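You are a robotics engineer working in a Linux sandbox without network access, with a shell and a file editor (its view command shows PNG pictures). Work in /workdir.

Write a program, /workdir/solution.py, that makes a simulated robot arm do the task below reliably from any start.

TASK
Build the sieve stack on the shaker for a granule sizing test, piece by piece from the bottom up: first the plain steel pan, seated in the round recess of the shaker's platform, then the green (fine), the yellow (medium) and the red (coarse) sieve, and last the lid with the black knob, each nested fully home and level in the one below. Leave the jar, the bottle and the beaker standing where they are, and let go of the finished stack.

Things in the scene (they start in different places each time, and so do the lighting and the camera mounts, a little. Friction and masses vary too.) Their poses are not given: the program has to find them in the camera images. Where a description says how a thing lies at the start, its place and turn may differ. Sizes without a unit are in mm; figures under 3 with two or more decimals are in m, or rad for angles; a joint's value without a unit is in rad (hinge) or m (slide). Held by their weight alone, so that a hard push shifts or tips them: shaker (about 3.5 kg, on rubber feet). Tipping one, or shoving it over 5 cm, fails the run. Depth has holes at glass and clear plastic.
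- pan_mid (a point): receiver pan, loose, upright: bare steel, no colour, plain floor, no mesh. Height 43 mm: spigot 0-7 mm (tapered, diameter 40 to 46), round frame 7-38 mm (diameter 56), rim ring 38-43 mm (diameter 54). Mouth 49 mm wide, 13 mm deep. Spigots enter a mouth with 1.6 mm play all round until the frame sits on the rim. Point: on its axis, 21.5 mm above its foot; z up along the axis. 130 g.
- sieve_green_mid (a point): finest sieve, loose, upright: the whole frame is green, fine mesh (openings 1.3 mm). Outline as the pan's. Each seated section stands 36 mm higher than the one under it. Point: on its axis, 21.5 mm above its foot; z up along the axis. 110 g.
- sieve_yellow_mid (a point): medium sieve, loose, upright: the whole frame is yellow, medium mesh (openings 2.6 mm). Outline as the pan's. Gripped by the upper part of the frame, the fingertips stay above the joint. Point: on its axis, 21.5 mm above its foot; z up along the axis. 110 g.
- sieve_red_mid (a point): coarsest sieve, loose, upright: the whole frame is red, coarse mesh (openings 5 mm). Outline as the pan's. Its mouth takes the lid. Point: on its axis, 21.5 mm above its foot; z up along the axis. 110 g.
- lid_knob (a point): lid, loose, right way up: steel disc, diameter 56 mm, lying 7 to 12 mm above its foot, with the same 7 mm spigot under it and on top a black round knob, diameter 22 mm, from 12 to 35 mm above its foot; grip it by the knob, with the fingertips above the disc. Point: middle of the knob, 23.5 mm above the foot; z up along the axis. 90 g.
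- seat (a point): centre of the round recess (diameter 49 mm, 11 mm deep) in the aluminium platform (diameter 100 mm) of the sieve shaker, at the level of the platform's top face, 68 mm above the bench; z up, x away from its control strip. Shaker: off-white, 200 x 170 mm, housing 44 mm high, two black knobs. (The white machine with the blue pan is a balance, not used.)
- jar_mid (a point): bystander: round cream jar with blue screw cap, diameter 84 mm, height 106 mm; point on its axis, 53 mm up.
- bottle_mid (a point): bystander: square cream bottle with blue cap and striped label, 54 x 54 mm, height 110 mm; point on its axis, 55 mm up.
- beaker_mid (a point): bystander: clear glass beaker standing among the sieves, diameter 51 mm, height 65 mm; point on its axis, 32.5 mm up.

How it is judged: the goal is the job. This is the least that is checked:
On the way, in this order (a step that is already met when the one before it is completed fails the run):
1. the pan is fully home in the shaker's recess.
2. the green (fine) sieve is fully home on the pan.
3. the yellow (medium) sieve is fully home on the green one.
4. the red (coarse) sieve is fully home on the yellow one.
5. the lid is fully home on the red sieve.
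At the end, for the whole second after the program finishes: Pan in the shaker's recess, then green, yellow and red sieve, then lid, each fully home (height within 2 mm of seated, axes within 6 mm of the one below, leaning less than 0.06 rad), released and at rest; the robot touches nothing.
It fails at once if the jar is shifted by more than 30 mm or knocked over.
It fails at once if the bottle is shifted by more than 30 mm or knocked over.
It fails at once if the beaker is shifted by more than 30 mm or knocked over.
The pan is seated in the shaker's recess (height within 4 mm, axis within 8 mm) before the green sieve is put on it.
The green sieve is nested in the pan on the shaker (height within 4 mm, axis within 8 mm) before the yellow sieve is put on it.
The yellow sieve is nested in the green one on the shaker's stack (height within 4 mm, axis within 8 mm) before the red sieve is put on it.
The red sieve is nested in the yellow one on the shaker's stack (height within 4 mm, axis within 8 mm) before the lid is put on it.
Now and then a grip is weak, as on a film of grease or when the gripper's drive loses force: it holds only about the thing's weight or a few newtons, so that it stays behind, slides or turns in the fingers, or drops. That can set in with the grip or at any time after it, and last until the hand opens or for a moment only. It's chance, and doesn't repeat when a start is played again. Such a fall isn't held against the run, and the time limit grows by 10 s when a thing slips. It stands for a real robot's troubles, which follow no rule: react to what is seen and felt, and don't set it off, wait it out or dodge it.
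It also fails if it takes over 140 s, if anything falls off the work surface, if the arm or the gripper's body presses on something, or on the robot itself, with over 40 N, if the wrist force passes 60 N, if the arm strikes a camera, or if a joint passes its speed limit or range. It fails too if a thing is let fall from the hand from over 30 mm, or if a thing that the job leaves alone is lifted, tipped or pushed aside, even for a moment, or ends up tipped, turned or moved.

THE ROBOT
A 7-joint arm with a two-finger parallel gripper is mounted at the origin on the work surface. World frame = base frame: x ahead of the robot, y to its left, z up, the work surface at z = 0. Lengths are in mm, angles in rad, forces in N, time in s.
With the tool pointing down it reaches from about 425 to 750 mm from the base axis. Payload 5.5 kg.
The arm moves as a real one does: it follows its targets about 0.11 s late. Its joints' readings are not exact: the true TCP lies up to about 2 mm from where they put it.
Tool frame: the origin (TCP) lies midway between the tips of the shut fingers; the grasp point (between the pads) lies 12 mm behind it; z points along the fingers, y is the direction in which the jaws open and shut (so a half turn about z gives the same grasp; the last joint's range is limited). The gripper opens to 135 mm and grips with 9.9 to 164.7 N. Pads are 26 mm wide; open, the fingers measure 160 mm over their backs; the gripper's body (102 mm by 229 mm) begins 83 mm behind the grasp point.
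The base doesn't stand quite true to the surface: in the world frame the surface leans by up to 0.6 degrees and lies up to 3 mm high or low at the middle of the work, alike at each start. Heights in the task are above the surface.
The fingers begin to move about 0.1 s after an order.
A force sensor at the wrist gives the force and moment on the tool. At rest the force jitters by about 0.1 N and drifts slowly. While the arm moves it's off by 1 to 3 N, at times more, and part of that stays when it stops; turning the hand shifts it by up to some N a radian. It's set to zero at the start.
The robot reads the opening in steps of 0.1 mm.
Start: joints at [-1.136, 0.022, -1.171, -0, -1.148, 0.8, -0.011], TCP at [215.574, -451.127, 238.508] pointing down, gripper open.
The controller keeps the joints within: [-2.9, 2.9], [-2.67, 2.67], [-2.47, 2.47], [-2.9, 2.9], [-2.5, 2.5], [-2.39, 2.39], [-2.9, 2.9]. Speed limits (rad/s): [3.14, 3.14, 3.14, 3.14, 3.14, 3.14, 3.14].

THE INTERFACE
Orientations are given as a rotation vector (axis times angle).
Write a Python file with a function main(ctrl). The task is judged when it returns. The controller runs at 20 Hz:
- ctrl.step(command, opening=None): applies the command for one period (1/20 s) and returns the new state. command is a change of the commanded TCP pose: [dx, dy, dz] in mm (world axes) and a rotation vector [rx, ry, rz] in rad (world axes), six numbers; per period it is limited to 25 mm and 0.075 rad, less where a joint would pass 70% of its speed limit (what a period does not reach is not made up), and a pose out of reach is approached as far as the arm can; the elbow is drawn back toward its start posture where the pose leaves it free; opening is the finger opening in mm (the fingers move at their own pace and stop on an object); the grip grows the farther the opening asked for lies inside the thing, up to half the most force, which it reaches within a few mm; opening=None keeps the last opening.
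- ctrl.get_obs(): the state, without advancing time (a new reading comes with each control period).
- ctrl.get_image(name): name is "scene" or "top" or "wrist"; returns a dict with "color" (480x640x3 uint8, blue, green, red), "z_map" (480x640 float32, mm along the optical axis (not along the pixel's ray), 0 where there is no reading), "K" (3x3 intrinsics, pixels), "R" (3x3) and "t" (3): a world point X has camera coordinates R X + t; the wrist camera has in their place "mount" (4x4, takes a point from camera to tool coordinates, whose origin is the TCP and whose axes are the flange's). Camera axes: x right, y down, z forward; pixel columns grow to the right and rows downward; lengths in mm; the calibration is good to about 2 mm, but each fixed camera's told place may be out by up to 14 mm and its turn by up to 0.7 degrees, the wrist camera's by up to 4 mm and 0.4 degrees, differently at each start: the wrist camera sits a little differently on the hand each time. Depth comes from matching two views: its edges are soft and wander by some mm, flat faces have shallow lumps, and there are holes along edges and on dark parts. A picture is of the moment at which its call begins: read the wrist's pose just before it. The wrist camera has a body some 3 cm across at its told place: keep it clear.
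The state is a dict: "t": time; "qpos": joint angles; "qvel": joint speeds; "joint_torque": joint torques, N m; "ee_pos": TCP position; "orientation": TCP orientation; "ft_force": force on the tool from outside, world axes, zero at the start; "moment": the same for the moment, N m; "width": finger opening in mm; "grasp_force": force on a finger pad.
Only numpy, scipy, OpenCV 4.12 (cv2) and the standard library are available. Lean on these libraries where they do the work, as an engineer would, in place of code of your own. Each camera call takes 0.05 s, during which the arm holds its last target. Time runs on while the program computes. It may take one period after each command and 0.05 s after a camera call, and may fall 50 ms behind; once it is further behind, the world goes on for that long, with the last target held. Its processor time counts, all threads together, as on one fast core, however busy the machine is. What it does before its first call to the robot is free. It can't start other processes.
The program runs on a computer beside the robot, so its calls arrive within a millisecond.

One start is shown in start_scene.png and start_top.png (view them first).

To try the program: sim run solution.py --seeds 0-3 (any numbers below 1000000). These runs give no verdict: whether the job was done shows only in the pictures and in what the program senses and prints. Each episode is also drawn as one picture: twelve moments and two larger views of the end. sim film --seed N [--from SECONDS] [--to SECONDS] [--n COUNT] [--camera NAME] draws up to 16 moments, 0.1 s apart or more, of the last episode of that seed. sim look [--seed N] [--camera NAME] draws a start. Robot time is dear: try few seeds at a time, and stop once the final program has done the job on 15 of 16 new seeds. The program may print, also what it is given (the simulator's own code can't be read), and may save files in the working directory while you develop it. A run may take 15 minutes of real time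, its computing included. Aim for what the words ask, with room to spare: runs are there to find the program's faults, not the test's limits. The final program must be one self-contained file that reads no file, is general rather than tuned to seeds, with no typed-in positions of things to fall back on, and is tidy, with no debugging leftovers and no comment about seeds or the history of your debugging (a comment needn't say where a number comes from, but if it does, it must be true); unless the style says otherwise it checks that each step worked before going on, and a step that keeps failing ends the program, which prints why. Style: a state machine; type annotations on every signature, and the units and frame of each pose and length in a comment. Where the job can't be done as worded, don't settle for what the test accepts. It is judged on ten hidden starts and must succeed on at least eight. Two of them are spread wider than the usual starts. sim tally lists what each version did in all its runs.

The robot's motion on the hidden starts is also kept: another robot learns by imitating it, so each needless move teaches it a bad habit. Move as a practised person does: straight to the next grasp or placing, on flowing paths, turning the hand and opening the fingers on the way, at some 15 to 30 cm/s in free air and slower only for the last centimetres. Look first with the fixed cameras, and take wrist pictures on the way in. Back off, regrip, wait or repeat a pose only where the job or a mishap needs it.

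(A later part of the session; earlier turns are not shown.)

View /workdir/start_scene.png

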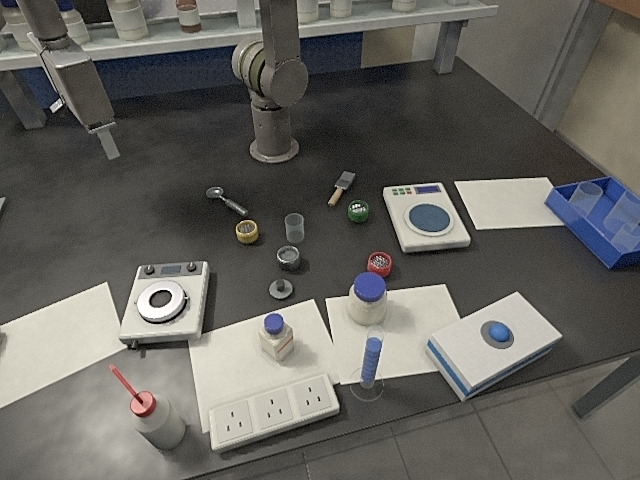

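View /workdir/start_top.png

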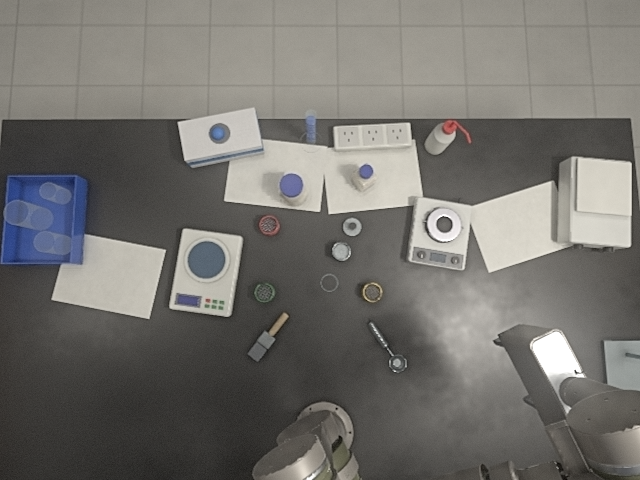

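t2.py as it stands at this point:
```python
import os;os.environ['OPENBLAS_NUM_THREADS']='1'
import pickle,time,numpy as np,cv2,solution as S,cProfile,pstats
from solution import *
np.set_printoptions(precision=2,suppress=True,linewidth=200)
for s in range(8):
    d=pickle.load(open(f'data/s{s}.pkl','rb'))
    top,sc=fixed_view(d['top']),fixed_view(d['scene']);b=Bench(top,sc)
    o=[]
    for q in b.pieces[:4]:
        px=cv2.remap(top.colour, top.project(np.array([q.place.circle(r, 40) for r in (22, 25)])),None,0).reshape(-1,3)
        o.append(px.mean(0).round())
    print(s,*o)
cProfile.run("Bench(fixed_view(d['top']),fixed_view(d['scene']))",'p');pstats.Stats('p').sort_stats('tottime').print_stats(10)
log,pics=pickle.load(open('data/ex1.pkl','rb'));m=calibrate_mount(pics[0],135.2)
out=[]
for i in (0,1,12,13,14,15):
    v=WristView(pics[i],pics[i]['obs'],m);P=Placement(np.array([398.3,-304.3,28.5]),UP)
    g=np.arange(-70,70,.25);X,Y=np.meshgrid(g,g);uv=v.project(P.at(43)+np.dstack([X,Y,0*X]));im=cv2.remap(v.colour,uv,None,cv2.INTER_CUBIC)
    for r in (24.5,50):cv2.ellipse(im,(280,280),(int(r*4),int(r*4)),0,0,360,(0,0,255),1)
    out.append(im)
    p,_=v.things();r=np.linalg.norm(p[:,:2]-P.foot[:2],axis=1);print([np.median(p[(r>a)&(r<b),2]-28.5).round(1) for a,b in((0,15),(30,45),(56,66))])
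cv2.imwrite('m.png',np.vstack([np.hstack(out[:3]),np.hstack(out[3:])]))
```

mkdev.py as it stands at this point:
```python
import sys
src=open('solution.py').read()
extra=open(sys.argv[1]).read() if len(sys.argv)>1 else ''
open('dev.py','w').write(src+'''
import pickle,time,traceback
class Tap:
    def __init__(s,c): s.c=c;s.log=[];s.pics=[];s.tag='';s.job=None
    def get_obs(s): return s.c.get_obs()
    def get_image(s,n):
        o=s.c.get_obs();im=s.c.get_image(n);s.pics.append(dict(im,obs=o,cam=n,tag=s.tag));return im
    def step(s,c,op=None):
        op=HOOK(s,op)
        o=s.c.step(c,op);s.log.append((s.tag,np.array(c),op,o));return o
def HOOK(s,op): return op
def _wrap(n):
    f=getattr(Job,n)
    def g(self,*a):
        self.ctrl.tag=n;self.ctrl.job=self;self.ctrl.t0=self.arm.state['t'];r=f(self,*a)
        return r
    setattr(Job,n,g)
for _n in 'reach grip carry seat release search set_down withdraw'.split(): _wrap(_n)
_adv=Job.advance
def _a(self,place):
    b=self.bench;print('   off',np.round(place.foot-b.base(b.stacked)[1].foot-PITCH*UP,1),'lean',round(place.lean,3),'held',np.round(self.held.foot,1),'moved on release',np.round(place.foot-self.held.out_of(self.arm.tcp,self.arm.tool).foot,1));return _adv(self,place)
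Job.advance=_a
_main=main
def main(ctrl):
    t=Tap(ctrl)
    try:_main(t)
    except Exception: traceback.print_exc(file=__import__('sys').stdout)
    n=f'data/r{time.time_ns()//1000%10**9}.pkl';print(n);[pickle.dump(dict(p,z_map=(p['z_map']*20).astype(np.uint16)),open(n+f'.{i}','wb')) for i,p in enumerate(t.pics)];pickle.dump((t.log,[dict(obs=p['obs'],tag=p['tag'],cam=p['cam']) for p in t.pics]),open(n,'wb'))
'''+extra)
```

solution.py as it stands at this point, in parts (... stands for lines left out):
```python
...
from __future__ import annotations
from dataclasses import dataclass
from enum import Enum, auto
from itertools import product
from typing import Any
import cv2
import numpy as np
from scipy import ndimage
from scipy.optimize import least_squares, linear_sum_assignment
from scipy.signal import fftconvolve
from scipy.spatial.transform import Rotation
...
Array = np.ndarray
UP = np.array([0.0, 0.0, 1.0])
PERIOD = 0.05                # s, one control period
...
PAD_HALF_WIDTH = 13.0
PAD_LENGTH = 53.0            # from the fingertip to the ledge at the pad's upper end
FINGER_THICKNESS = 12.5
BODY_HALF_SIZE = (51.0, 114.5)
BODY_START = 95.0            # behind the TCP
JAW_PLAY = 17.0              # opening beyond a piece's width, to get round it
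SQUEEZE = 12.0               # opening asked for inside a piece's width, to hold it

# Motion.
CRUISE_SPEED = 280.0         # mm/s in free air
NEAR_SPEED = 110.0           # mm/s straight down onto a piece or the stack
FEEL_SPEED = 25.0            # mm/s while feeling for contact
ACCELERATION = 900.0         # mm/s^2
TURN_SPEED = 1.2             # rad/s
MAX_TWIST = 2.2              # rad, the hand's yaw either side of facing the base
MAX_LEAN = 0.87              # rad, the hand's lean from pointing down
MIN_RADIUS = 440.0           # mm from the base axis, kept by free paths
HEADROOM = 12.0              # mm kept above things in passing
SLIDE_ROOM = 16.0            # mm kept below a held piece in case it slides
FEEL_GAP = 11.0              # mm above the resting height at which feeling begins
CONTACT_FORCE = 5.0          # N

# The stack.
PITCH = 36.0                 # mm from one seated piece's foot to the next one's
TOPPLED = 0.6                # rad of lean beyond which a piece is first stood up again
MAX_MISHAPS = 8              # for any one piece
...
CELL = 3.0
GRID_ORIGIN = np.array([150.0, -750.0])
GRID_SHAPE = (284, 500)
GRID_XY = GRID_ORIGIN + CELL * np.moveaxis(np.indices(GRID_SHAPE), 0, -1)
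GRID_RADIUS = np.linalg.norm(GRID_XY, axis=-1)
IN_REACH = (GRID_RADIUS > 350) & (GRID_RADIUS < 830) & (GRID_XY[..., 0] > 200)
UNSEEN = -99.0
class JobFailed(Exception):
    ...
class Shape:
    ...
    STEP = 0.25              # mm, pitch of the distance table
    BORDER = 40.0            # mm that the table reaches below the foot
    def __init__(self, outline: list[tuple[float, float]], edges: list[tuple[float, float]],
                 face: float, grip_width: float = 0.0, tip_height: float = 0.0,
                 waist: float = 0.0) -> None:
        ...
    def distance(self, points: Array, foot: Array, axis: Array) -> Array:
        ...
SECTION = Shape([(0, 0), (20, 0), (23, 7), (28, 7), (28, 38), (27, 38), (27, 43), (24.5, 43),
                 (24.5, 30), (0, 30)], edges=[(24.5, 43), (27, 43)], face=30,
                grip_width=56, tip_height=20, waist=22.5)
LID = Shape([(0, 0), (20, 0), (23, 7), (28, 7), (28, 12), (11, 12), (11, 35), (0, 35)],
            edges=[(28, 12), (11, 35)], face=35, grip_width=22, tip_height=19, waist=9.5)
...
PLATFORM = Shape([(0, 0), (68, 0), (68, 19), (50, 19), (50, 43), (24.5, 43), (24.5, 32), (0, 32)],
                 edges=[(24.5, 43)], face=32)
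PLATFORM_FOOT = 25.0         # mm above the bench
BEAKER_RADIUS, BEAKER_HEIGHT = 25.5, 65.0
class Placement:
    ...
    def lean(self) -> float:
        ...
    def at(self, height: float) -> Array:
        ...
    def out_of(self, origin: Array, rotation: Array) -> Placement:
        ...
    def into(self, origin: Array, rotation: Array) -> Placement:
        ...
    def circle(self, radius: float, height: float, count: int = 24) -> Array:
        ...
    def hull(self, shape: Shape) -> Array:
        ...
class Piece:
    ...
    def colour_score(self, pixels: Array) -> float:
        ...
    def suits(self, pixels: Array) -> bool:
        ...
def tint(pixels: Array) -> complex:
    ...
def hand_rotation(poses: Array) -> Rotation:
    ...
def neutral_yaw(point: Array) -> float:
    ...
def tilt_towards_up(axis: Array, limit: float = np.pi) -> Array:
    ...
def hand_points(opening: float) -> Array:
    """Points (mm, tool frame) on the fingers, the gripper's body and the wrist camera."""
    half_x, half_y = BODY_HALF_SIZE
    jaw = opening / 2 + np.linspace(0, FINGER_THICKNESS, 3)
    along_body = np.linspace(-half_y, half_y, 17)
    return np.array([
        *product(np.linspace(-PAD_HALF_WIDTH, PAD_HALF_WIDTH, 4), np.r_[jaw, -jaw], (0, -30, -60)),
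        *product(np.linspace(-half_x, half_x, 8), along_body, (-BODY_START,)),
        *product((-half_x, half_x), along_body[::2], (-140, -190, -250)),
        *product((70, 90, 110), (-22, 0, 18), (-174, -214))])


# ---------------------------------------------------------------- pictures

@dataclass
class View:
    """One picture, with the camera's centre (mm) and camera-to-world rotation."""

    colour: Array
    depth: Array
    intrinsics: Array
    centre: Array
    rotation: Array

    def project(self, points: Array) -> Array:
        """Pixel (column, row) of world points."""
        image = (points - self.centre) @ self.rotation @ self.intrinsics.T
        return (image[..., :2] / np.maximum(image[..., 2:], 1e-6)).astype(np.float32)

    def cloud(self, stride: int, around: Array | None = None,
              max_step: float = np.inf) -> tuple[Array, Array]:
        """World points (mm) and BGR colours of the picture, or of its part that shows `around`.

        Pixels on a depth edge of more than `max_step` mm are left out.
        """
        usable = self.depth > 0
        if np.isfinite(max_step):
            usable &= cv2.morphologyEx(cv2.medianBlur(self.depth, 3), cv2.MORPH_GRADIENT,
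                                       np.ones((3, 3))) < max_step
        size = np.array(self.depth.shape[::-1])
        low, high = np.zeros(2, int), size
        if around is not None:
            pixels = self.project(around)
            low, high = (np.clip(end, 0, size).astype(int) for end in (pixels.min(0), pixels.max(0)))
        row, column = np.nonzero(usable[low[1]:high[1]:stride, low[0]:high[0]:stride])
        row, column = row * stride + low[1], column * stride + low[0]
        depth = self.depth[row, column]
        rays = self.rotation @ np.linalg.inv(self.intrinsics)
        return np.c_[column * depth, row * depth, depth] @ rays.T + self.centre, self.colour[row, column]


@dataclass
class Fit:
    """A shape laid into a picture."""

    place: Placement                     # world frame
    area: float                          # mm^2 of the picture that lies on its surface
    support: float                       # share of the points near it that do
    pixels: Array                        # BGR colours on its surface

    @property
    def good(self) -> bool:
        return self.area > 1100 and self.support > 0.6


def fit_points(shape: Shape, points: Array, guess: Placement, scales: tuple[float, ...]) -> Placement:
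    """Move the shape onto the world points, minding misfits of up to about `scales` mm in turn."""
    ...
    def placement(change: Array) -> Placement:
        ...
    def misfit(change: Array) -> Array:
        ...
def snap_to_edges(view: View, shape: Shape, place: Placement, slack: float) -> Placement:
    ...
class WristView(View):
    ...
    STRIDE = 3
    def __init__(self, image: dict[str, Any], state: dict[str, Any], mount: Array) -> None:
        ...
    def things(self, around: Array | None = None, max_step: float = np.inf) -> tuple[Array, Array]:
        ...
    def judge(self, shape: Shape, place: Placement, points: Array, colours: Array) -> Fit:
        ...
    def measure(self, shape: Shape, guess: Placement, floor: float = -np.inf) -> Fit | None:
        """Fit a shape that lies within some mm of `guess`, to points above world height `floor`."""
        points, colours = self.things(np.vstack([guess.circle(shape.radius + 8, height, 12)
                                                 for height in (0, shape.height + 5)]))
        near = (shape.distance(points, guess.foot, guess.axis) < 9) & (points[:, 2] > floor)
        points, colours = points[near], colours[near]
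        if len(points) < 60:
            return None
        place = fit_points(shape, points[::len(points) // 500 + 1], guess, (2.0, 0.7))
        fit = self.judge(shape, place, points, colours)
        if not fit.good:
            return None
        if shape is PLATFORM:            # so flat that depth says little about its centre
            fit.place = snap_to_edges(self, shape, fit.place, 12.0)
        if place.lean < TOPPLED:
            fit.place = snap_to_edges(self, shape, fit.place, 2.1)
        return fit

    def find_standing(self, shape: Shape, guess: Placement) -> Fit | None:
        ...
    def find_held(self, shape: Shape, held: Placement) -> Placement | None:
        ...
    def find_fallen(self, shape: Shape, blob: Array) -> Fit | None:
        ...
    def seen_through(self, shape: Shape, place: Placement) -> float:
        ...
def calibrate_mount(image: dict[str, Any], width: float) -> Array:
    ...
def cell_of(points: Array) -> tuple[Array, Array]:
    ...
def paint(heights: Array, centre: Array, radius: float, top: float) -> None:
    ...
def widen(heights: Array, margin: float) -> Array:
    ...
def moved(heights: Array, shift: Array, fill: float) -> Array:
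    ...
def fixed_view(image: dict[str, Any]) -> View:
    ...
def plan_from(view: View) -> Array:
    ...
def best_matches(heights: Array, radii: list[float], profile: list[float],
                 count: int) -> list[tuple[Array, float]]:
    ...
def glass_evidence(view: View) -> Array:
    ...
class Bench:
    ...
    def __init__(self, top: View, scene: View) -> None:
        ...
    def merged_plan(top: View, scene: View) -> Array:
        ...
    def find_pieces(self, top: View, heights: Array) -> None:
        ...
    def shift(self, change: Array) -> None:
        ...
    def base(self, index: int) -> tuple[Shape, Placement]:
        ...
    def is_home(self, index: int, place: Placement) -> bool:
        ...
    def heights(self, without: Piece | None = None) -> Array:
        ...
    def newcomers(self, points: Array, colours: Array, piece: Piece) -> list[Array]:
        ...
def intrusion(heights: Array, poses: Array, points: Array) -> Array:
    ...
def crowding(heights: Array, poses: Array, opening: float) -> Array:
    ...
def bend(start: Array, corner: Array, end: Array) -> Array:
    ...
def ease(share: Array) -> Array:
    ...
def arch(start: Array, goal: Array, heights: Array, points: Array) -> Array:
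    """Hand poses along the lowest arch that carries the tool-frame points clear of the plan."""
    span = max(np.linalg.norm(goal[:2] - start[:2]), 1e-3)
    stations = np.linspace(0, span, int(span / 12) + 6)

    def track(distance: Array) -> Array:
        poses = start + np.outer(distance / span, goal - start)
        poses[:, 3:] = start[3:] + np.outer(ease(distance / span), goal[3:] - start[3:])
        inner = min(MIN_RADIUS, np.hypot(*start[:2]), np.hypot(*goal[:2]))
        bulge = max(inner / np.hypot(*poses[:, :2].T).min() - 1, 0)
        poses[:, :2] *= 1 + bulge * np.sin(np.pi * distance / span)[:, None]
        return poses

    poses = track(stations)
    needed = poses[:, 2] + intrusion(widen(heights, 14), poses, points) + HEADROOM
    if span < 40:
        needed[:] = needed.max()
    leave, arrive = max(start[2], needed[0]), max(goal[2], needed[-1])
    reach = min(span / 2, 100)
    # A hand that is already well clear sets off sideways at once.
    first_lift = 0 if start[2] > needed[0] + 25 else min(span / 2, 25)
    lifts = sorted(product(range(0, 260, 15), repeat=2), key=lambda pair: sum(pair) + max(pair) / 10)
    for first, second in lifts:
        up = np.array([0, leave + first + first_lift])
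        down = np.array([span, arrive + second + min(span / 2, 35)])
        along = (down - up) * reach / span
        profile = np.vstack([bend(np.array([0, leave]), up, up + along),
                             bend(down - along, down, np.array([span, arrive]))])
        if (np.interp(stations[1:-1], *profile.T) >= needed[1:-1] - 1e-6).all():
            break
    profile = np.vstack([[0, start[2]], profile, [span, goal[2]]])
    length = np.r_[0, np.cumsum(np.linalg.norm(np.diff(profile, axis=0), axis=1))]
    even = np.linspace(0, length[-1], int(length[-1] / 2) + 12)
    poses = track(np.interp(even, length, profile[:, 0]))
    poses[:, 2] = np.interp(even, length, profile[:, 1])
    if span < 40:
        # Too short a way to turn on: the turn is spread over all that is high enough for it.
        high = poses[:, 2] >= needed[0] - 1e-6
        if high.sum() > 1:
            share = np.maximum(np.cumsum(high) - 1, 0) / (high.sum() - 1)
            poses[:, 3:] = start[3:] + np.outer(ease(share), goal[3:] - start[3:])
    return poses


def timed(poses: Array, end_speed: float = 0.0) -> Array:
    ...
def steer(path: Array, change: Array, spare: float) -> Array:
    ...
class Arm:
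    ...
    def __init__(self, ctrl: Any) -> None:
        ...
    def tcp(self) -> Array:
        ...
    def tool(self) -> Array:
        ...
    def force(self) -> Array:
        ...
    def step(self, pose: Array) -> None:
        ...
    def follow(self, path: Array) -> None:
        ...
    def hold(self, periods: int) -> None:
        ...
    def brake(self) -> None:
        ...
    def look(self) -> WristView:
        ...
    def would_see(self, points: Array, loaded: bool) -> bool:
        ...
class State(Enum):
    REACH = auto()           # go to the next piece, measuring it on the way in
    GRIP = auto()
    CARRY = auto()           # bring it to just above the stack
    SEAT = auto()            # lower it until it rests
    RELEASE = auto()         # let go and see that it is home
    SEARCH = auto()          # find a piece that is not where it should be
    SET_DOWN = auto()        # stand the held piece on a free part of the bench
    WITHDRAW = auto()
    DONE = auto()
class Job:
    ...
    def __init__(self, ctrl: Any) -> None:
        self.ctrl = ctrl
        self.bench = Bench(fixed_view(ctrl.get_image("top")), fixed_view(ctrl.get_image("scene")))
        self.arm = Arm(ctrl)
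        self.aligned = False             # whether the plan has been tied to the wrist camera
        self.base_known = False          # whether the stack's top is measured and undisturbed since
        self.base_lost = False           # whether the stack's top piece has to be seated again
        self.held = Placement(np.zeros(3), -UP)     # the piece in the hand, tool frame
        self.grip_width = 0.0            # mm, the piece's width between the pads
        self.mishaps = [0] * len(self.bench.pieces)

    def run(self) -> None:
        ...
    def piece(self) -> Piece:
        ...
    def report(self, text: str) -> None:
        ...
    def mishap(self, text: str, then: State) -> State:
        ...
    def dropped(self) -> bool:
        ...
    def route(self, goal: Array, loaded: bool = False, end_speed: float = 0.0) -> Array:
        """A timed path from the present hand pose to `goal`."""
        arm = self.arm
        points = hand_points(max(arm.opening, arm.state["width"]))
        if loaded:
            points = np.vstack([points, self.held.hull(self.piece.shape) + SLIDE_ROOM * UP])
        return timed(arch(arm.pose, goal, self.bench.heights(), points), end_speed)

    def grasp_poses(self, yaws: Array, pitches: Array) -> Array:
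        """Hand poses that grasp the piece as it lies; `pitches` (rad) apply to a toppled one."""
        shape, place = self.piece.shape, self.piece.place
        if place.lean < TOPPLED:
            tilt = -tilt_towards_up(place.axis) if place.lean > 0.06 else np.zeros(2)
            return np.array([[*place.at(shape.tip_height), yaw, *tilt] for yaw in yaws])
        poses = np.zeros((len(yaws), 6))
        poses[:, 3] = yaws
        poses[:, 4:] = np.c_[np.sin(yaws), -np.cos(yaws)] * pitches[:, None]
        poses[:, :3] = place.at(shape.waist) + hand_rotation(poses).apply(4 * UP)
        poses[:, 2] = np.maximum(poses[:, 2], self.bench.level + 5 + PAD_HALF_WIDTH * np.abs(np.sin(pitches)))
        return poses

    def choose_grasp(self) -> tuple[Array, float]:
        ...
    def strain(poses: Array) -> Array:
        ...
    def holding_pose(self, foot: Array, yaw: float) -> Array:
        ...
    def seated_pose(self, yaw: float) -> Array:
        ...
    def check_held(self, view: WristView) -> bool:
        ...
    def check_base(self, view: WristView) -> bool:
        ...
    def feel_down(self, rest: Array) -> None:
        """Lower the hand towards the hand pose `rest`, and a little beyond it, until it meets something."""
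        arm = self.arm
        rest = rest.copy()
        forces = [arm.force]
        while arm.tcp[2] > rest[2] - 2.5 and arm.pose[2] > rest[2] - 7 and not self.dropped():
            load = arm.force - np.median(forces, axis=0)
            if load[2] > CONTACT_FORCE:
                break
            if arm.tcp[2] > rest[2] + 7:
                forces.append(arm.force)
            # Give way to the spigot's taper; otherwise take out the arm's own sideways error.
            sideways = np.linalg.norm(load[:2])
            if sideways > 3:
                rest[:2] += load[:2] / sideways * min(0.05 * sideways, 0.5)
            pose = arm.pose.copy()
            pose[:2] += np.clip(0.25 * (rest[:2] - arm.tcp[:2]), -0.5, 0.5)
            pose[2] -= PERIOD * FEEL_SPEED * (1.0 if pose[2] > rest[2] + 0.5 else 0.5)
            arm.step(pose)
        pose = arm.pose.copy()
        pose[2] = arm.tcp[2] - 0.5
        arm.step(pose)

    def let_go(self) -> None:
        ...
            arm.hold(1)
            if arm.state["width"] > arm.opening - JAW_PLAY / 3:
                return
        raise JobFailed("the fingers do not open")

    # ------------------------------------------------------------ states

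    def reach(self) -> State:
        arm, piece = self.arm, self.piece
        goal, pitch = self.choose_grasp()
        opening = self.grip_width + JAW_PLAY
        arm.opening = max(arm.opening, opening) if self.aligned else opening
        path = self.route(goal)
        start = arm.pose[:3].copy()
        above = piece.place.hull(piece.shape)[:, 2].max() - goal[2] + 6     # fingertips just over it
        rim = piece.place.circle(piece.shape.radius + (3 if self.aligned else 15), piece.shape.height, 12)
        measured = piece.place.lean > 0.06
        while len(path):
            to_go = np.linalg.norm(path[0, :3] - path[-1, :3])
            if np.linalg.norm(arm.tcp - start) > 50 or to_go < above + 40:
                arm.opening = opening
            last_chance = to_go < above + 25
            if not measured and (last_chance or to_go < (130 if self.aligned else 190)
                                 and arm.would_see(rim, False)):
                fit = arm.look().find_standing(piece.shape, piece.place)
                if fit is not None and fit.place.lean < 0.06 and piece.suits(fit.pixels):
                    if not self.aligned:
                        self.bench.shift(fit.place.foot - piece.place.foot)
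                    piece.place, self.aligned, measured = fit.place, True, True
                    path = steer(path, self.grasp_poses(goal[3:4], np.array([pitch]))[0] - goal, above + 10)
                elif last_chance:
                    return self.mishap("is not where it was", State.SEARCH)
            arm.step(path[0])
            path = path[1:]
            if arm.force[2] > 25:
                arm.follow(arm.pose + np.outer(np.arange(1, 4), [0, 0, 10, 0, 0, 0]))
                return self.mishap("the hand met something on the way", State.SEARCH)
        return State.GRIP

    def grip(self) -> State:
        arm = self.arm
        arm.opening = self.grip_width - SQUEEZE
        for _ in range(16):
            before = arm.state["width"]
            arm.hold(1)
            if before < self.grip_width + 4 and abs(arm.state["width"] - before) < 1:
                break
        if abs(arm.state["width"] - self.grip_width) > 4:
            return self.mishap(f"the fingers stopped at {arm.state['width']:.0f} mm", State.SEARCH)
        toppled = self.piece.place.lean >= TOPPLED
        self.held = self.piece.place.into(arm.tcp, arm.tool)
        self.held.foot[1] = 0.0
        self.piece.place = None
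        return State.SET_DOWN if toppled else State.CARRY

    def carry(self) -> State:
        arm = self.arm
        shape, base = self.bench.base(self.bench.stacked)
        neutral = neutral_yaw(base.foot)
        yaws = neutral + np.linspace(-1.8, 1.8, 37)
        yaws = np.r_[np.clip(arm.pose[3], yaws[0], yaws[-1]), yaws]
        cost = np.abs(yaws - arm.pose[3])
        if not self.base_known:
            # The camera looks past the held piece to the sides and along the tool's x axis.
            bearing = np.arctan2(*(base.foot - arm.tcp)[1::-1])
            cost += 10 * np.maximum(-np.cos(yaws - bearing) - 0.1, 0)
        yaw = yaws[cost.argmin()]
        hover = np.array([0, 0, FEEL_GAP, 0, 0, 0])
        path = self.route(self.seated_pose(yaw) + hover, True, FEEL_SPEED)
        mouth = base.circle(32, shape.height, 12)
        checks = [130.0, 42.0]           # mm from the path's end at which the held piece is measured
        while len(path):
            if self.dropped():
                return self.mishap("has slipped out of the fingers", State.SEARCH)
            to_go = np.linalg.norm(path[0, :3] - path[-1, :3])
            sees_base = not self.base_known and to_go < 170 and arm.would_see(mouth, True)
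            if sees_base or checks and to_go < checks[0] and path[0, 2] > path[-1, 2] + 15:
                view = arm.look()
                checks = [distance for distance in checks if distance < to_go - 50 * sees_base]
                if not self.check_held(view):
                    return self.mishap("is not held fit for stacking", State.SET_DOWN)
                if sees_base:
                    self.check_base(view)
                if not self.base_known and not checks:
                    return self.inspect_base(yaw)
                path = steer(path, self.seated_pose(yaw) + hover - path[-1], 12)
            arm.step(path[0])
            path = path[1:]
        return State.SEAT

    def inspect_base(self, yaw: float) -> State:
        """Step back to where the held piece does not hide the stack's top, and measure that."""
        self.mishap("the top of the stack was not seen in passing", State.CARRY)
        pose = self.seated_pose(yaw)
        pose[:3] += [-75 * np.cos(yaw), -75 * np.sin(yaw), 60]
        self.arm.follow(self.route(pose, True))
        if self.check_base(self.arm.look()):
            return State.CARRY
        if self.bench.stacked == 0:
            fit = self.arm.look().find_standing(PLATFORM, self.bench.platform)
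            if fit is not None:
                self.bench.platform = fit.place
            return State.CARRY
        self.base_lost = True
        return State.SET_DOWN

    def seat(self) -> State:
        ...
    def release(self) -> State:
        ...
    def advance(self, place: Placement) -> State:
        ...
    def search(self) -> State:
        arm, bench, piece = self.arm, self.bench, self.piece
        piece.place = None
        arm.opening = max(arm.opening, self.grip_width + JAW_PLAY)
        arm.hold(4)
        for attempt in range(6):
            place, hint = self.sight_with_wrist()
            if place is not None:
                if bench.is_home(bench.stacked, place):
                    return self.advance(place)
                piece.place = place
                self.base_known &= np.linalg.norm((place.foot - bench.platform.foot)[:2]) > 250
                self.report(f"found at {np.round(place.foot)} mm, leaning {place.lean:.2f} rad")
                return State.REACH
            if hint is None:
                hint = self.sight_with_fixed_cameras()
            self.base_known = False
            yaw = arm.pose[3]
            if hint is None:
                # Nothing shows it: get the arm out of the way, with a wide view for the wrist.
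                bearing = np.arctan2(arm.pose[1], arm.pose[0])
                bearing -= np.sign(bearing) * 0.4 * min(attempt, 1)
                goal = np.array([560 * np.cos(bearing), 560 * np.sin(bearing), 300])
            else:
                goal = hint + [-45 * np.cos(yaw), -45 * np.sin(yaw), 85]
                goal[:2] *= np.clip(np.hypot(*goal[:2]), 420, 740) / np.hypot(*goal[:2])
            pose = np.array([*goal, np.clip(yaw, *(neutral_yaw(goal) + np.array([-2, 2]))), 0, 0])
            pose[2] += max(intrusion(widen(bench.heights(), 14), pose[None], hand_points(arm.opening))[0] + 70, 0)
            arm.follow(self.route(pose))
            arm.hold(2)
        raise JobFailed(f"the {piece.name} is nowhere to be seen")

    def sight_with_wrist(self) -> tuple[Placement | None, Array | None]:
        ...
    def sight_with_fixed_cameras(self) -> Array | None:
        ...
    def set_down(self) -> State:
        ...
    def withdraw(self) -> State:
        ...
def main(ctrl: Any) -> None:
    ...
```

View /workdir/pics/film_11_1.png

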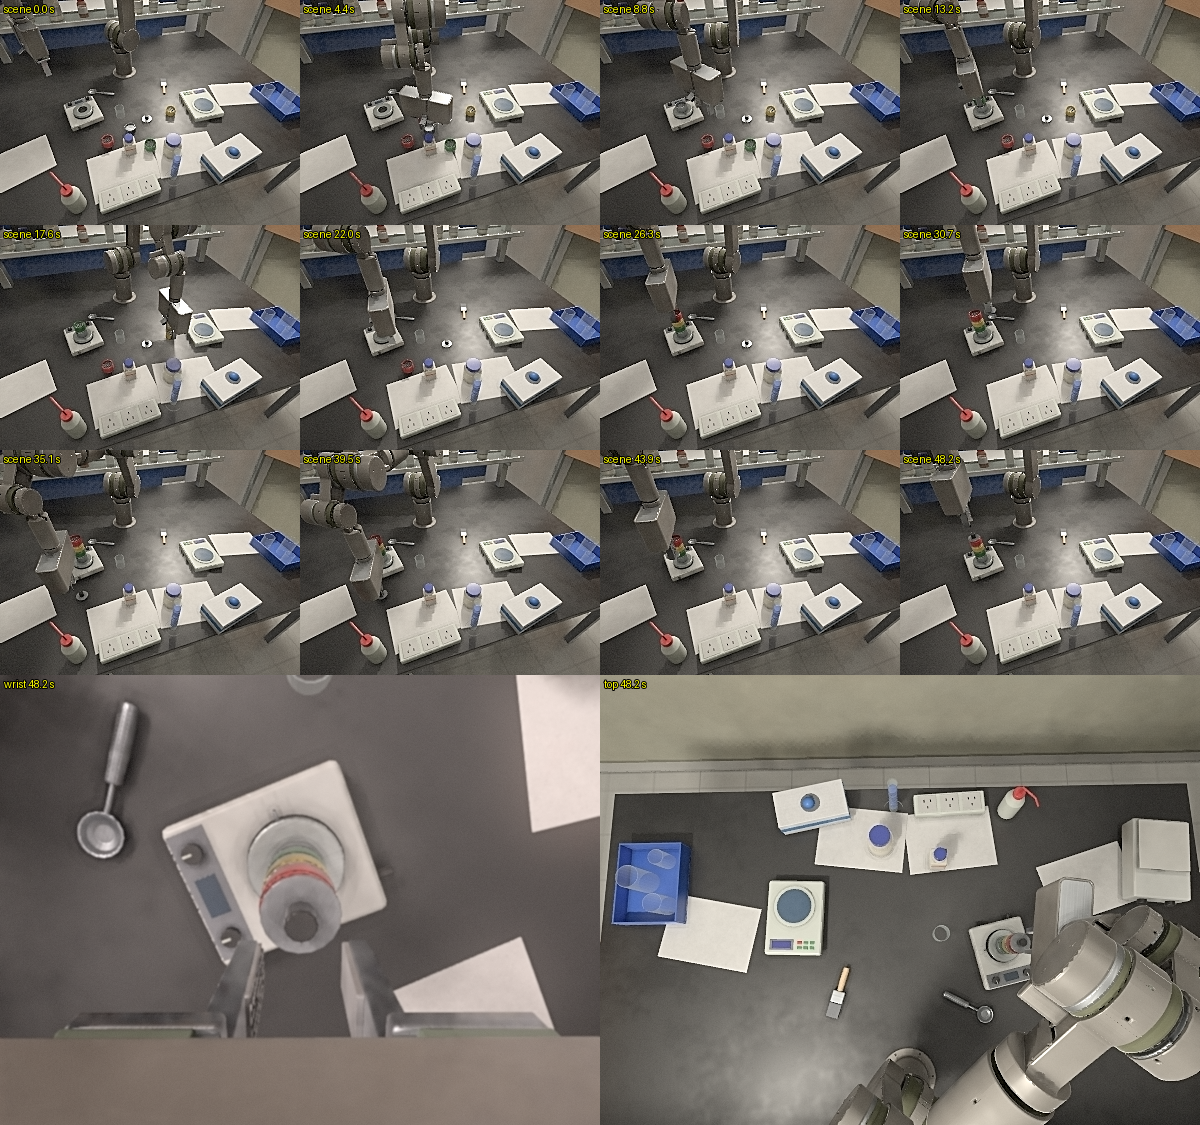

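```bash
cd /workdir; cat > ld.py <<'E'
import os;os.environ['OPENBLAS_NUM_THREADS']='1'
import pickle,time,sys,numpy as np,cv2,solution as S
from solution import *
np.set_printoptions(precision=2,suppress=True,linewidth=200)
def load(n):
    log,meta=pickle.load(open(n,'rb'));pics=[pickle.load(open(f'{n}.{i}','rb')) for i in range(len(meta))]
    for p in pics:p['z_map']=p['z_map'].astype(np.float32)/20
    m=calibrate_mount(pics[2],pics[2]['obs']['width'])
    return log,pics,m
def sheet(pics,idx,fn='m.png',cols=3):
    ims=[]
    for i in idx:
        im=pics[i]['color'].copy();cv2.putText(im,f"{i} {pics[i]['tag']} {pics[i]['obs']['t']:.2f}",(5,470),0,.8,(0,0,255),2);ims.append(im)
    ims+=[ims[0]*0]*(-len(ims)%cols)
    cv2.imwrite(fn,np.vstack([np.hstack(ims[i:i+cols]) for i in range(0,len(ims),cols)]))
_j=WristView.judge
def verbose():
    def j(s,*a):
        f=_j(s,*a);print('    judge',round(f.area),round(f.support,2),f.place.foot,f.place.axis);return f
    WristView.judge=j
E
cat > t3.py <<'E'
from ld import *
log,pics,m=load('data/r10637662.pkl');verbose()
print([(i,p['tag'],round(p['obs']['t'],2)) for i,p in enumerate(pics)])
I=[i for i,p in enumerate(pics) if p['tag']=='carry' and p['obs']['t']>27]
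for i in I:
    v=WristView(pics[i],pics[i]['obs'],m);print(i);h=v.find_held(LID,Placement(np.array([0,0,20.]),-UP));print(h)
for i in (6,7):
    v=WristView(pics[i],pics[i]['obs'],m);print(i);print(v.measure(PLATFORM,Placement(np.array([395,-309,26.]),UP)) is None, v.find_held(SECTION,Placement(np.array([0,0,20.]),-UP)))
sheet(pics,[3,6,7]+I[:3])
E
python3 t3.py
```

View /workdir/m.png

```text
[(0, '', 0.0), (1, '', 0.05), (2, '', 0.1), (3, 'reach', 2.15), (4, 'search', 3.15), (5, 'search', 3.4), (6, 'reach', 3.5), (7, 'carry', 5.55), (8, 'carry', 5.7), (9, 'carry', 6.15), (10, 'release', 7.6), (11, 'reach', 9.4), (12, 'carry', 12.2), (13, 'carry', 12.65), (14, 'seat', 14.0), (15, 'release', 14.3), (16, 'reach', 16.25), (17, 'carry', 19.0), (18, 'carry', 19.5), (19, 'release', 20.85), (20, 'reach', 22.0), (21, 'carry', 24.3), (22, 'carry', 24.65), (23, 'release', 26.05), (24, 'reach', 27.55), (25, 'carry', 30.1), (26, 'search', 34.5), (27, 'search', 34.75), (28, 'reach', 34.8), (29, 'carry', 37.0), (30, 'carry', 37.1), (31, 'search', 41.46), (32, 'search', 41.71), (33, 'reach', 41.76), (34, 'carry', 43.96), (35, 'carry', 44.06), (36, 'seat', 45.76), (37, 'release', 46.01), (38, 'withdraw', 46.81)]
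25
    judge 1133 0.94 [ 440.88 -193.15  216.63] [0.   0.02 1.  ]
Placement(foot=array([ 1.26, -0.71, 19.78]), axis=array([ 0.01,  0.01, -1.  ]))
29
    judge 1122 0.92 [ 496.78 -316.2   200.93] [0.02 0.02 1.  ]
Placement(foot=array([ 0.82, -0.52, 21.3 ]), axis=array([ 0.02,  0.02, -1.  ]))
30
    judge 1106 0.91 [ 481.9  -314.25  219.18] [0.02 0.01 1.  ]
Placement(foot=array([ 0.83, -0.41, 21.47]), axis=array([ 0.01,  0.02, -1.  ]))
34
    judge 1137 0.9 [ 497.4  -316.04  201.14] [0.01 0.02 1.  ]
Placement(foot=array([ 0.76, -0.27, 21.18]), axis=array([ 0.02,  0.01, -1.  ]))
35
    judge 1133 0.91 [ 482.6  -314.52  219.41] [0.02 0.02 1.  ]
Placement(foot=array([ 0.8 , -0.32, 21.22]), axis=array([ 0.02,  0.01, -1.  ]))
6
True None
7
    judge 9081 0.84 [ 398.54 -304.79   28.78] [0.01 0.01 1.  ]
    judge 2604 0.96 [ 500.62 -182.56  101.51] [-0.01  0.01  1.  ]
False Placement(foot=array([-0.17,  0.  , 21.23]), axis=array([ 0.,  0., -1.]))
```

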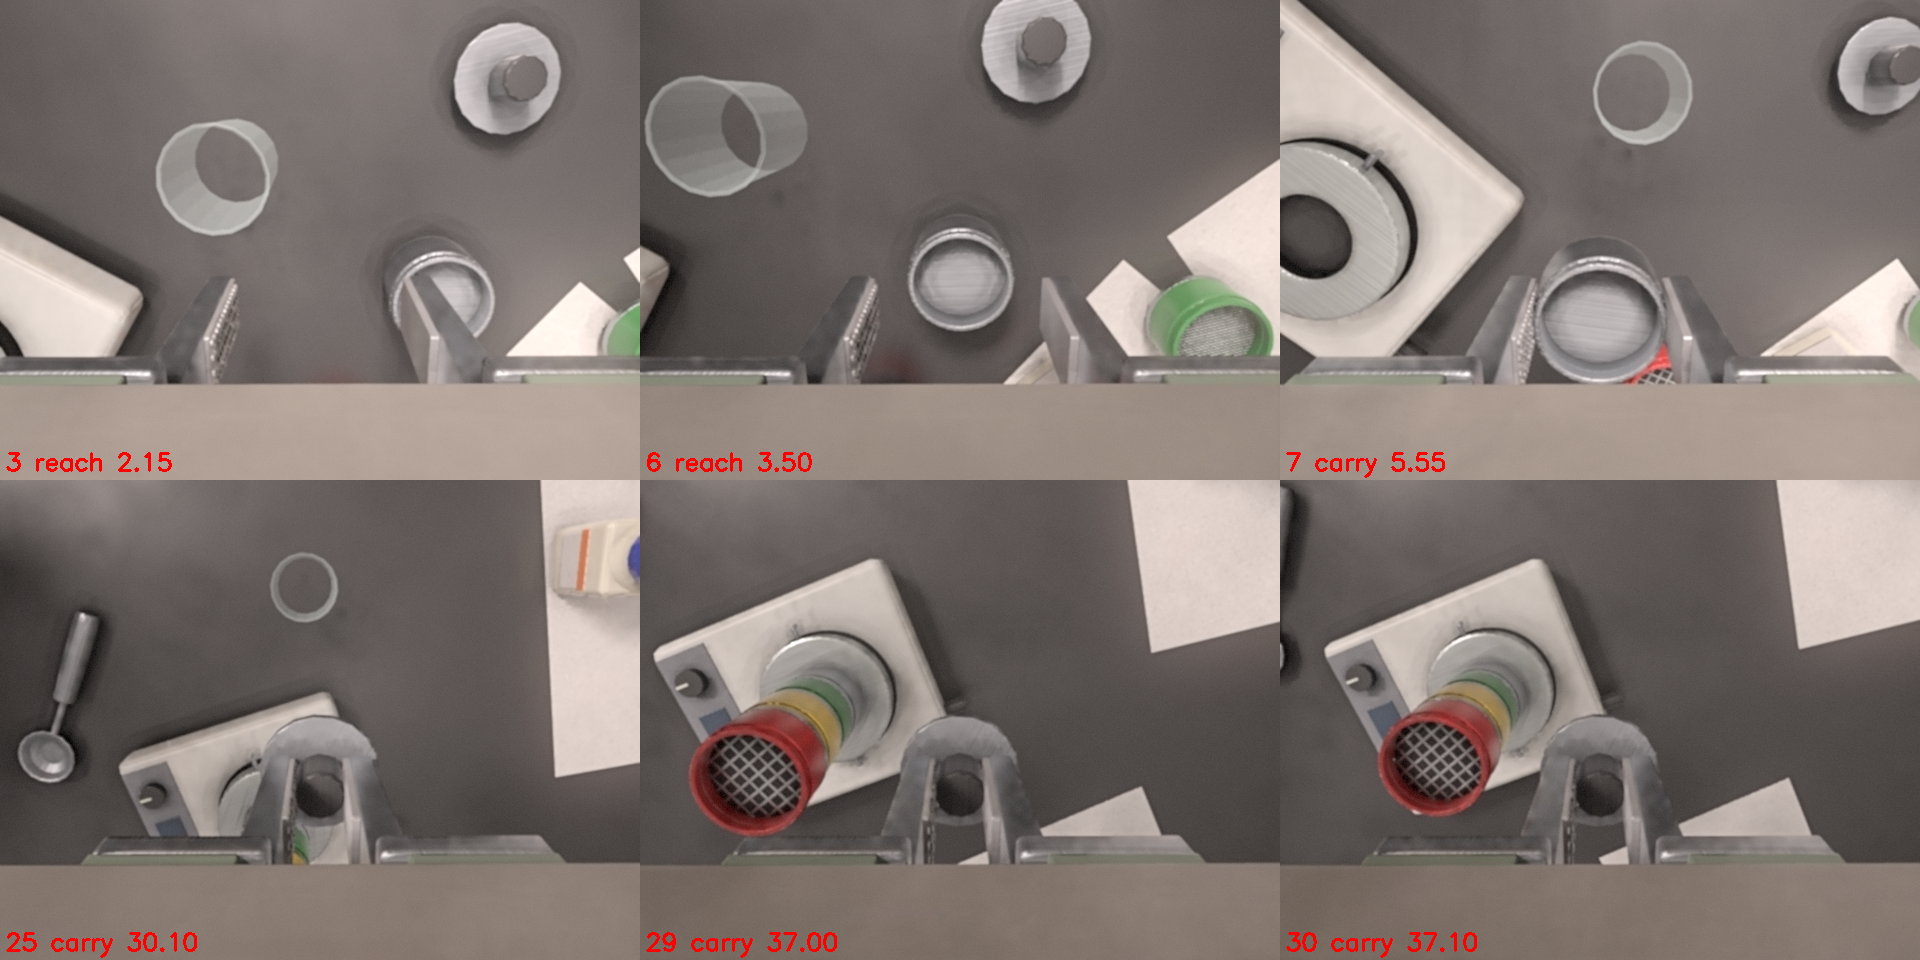

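```bash
cd /workdir; cat > P.py <<'E'
s=open('solution.py').read()
def R(a,b):
    global s
    assert s.count(a)==1,(s.count(a),a)
    s=s.replace(a,b)
def B(a,b,new):
    global s
    i=s.index(a);j=s.index(b,i);s=s[:i]+new+s[j:]
def W(): open('solution.py','w').write(s)
E
cat > p2.py <<'E'
exec(open('P.py').read())
R('''    @property
    def good(self) -> bool:
        return self.area > 1100 and self.support > 0.6


''','\n')
R("        if not fit.good:\n","        if fit.area < (600 if shape is LID else 1100) or fit.support < 0.6:\n")
R("FEEL_SPEED = 25.0 ","FEEL_SPEED = 20.0 ")
R("FEEL_GAP = 11.0 ","FEEL_GAP = 10.0 ")
R("SLIDE_ROOM =","SIDE_ROOM = 14.0             # mm kept beside things in passing\nPLAN_ERROR = 25.0            # mm that the fixed cameras may be out by\nSLIDE_ROOM =")
R("intrusion(widen(heights, 14), poses, points)","intrusion(widen(heights, SIDE_ROOM), poses, points)")
R("widen(bench.heights(), 14)","widen(bench.heights(), SIDE_ROOM)")
B("        arm = self.arm\n        points = hand_points(max","    def grasp_poses",'''        arm, heights = self.arm, self.bench.heights()
        points = np.vstack([hand_points(opening) for opening in (arm.state["width"], arm.opening, 20)])
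        if loaded:
            points = np.vstack([points, self.held.hull(self.piece.shape) + SLIDE_ROOM * UP])
        if not self.aligned:
            # Keep wide of everything, and come in from high enough to correct the aim.
            heights = widen(heights, PLAN_ERROR)
            paint(heights, goal, 30, goal[2] + 70)
        return timed(arch(arm.pose, goal, heights, points), end_speed)

''')
B("    def reach(self)","    def grip(self)",'''    def reach(self) -> State:
        arm, piece = self.arm, self.piece
        goal, pitch = self.choose_grasp()
        opening = self.grip_width + JAW_PLAY
        arm.opening = max(arm.opening, opening) if self.aligned else opening
        path = self.route(goal)
        start = arm.tcp
        above = piece.place.hull(piece.shape)[:, 2].max() - goal[2] + 6     # mm from the grasp to just over it
        measured = self.just_found
        self.just_found = False
        while len(path):
            to_go = np.linalg.norm(path[0, :3] - path[-1, :3])
            if np.linalg.norm(arm.tcp - start) > 50 or to_go < above + 40:
                arm.opening = opening
            last_chance = to_go < above + (20 if self.aligned else 50)
            if not measured and (last_chance or to_go < (130 if self.aligned else 190) and arm.would_see(
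                    piece.place.circle(piece.shape.radius + 2, piece.shape.height, 12), False)):
                fit = arm.look().find_standing(piece.shape, piece.place)
                if fit is not None and fit.place.lean < 0.06 and piece.suits(fit.pixels):
                    if not self.aligned:
                        self.bench.shift(fit.place.foot - piece.place.foot)
                    # A partly hidden piece is measured once more, if there is still time.
                    measured = last_chance or fit.area > 0.7 * np.pi * piece.shape.radius ** 2
                    piece.place, self.aligned = fit.place, True
                    grasp = self.grasp_poses(goal[3:4], np.array([pitch]))[0]
                    path = steer(path, grasp - path[-1], above + 15)
                elif last_chance:
                    return self.mishap("is not where it was", State.SEARCH)
            arm.step(path[0])
            path = path[1:]
            if arm.force[2] > 25:
                arm.follow(arm.pose + np.outer(np.arange(1, 4), [0, 0, 10, 0, 0, 0]))
                return self.mishap("the hand met something on the way", State.SEARCH)
        return State.GRIP

''')
R("        self.base_known = False          #","        self.just_found = False          # whether the piece has just been measured in a search\n        self.base_known = False          #")
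R("                piece.place = place\n","                piece.place, self.just_found = place, True\n")
B("        checks = [130.0","    def inspect_base",'''        checked = False
        while len(path):
            if self.dropped():
                return self.mishap("has slipped out of the fingers", State.SEARCH)
            to_go = np.linalg.norm(path[0, :3] - path[-1, :3])
            if not self.base_known and 60 < to_go < 170 and arm.would_see(mouth, True):
                if self.check_base(arm.look()):
                    path = steer(path, self.seated_pose(yaw) + hover - path[-1], 20)
            elif not checked and to_go < 34:
                checked = True
                if not self.check_held(arm.look()):
                    return self.mishap("is not held fit for stacking", State.SET_DOWN)
                if not self.base_known:
                    return self.inspect_base(yaw)
                change = self.seated_pose(yaw) + hover - path[-1]
                if np.linalg.norm(change[:2]) > 4 or np.abs(change[4:]).max() > 0.08:
                    return self.mishap("has swung in the fingers", State.CARRY)
                path = steer(path, change, 5)
            arm.step(path[0])
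            path = path[1:]
        return State.SEAT

''')
R("0.25 * (rest[:2] - arm.tcp[:2])","0.12 * (rest[:2] - arm.tcp[:2])")
R("pose[2] = arm.tcp[2] - 0.5","pose[2] = arm.tcp[2]")
R("(1.0 if pose[2] > rest[2] + 0.5 else 0.5)","(1.0 if pose[2] > rest[2] else 0.6)")
W()
s=open('mkdev.py').read()
s=s.replace("_main=main","""_st=steer
def steer(path,change,spare):
    if np.linalg.norm(change[:3])>3:print('     steer',np.round(change[:3],1),'to go',round(np.linalg.norm(path[0,:3]-path[-1,:3])))
    return _st(path,change,spare)
_main=main""")
open('mkdev.py','w').write(s)
E
python3 p2.py && python3 mkdev.py && rm data/r*; sim run dev.py --seeds 2-5
```

```text
seed 2: ran (35.07 s, 0.22 s of it while the program computed)
  peaks (forces smoothed over 0.04 s; joint_speed as a share of its limit): {'wrist_N': 18.09, 'joint_speed': 0.29}
  printed:
         steer [-12.2  -2.9   1.7] to go 184
       off [-0.3  0.1 -0.6] lean 0.022 held [ 0.1  0.3 21.1] moved on release [-0.2 -0.1  0. ]
      7.1 s  pan: home
         steer [-3.1  2.3 -0.1] to go 43
     10.3 s  green sieve: has slipped out of the fingers
     11.1 s  green sieve: found at [618.  44.   2.] mm, leaning 0.01 rad
       off [0.3 0.1 0.4] lean 0.006 held [ 0.5  0.5 21. ] moved on release [ 0.3 -0.1  0.2]
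     15.4 s  green sieve: home
       off [0.4 0.1 0.1] lean 0.008 held [ 0.6  0.4 20.8] moved on release [ 0.4 -0.1  0.3]
     20.9 s  yellow sieve: home
       off [ 0.5  0.6 -0.1] lean 0.005 held [ 0.5  0.2 20.8] moved on release [0.1 0.  0.6]
     27.5 s  red sieve: home
       off [-0.5 -0.2 -0. ] lean 0.004 held [ 0.2  0.2 20.3] moved on release [-0.3 -0.   0.3]
     32.9 s  lid: home
    The sieve stack is built.
    data/r211357482.pkl
seed 3: ran (40.59 s, 0.14 s of it while the program computed)
  peaks (forces smoothed over 0.04 s; joint_speed as a share of its limit): {'wrist_N': 17.99, 'joint_speed': 0.37}
  printed:
         steer [-4.1 11.2  1.3] to go 189
      3.1 s  pan: has slipped out of the fingers
      3.9 s  pan: found at [ 506. -218.    1.] mm, leaning 0.01 rad
      6.5 s  pan: the top of the stack was not seen in passing
       off [-0.4 -0.2 -0.8] lean 0.012 held [ 0.4 -0.  21.3] moved on release [-0.6  0.6  0.1]
      9.9 s  pan: home
       off [ 0.4 -0.4  0.4] lean 0.015 held [-1.1 -0.2 20.9] moved on release [ 0.4 -0.   0.2]
     15.7 s  green sieve: home
         steer [ 1.4 -4.5  0.6] to go 43
       off [ 0.2 -0.   0.1] lean 0.012 held [-0.3 -0.  21.2] moved on release [0.2 0.3 0.4]
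     23.5 s  yellow sieve: home
         steer [-0.9 -2.9  0. ] to go 44
       off [ 0.5 -0.4 -0. ] lean 0.015 held [-0.2  0.2 21.1] moved on release [0.3 0.1 0.3]
     31.3 s  red sieve: home
         steer [ 3.9 -4.8  0. ] to go 126
     37.0 s  lid: has moved in the fingers
         steer [ 0.  -0.1  4.6] to go 29
       off [-0.3 -0.5 -0.1] lean 0.01 held [ 0.1  0.1 24.5] moved on release [ 0.  -0.1  0.2]
     38.4 s  lid: home
    The sieve stack is built.
    data/r214969886.pkl
seed 4: ran (30.66 s, 0.11 s of it while the program computed)
  peaks (forces smoothed over 0.04 s; joint_speed as a share of its limit): {'wrist_N': 13.6, 'joint_speed': 0.4}
  printed:
         steer [ 7.1 -3.6  1.3] to go 190
         steer [-6.4  0.2 -0.1] to go 104
       off [0.1 0.3 0.1] lean 0.01 held [-0.8 -0.1 20.6] moved on release [0.  0.2 0.1]
      6.6 s  pan: home
         steer [ 3.  -0.8  0.7] to go 127
       off [0.1 0.6 0.4] lean 0.01 held [ 1.  -0.1 21.9] moved on release [-0.1  0.2  0.1]
     12.0 s  green sieve: home
         steer [-1.9 -2.5  0.7] to go 107
       off [-0.1  0.3 -0. ] lean 0.005 held [ 0.2  0.1 21.6] moved on release [ 0.2  0.2 -0.1]
     17.0 s  yellow sieve: home
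       off [-0.2  0.3  0.1] lean 0.01 held [ 0.6 -0.2 21.8] moved on release [-0.2  0.   0.2]
     22.3 s  red sieve: home
         steer [1.7 5.2 0.2] to go 125
       off [ 0.4  0.1 -0.1] lean 0.012 held [ 1.5  0.6 19.9] moved on release [ 0.5 -0.3  0.2]
     28.5 s  lid: home
    The sieve stack is built.
    data/r192573392.pkl
seed 5: ran (34.53 s, 0.12 s of it while the program computed)
  peaks (forces smoothed over 0.04 s; joint_speed as a share of its limit): {'wrist_N': 15.33, 'joint_speed': 0.39}
  printed:
         steer [-2.7  3.6  1.4] to go 145
      6.3 s  pan: the top of the stack was not seen in passing
       off [-0.7  0.3 -0.4] lean 0.015 held [-0.5  0.5 20.8] moved on release [-0.8  0.3  0.2]
      9.6 s  pan: home
         steer [ 3.3 -2.6  0.8] to go 42
       off [ 0.4 -0.4  0.6] lean 0.01 held [-0.2  0.2 21. ] moved on release [0.  0.1 0.3]
     14.3 s  green sieve: home
         steer [-0.8 -6.5  1.2] to go 129
       off [ 0.6 -0.  -0.1] lean 0.004 held [-0.4  0.3 20.7] moved on release [0.5 0.3 0.2]
     20.8 s  yellow sieve: home
         steer [ 3.9 -5.5  1.6] to go 130
       off [ 0.7 -0.7  0. ] lean 0.012 held [-0.7 -0.2 21.2] moved on release [ 0.2 -0.   0.2]
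     25.8 s  red sieve: home
       off [ 0.9 -0.1 -0.1] lean 0.012 held [ 0.3  0.1 19.3] moved on release [ 0.4  0.5 -0.2]
     32.4 s  lid: home
    The sieve stack is built.
    data/r193068762.pkl
seed 2 drawn, picture: /workdir/pics/film_15_2.png
seed 3 drawn, picture: /workdir/pics/film_15_3.png
seed 4 drawn, picture: /workdir/pics/film_15_4.png
seed 5 drawn, picture: /workdir/pics/film_15_5.png
4 run
```

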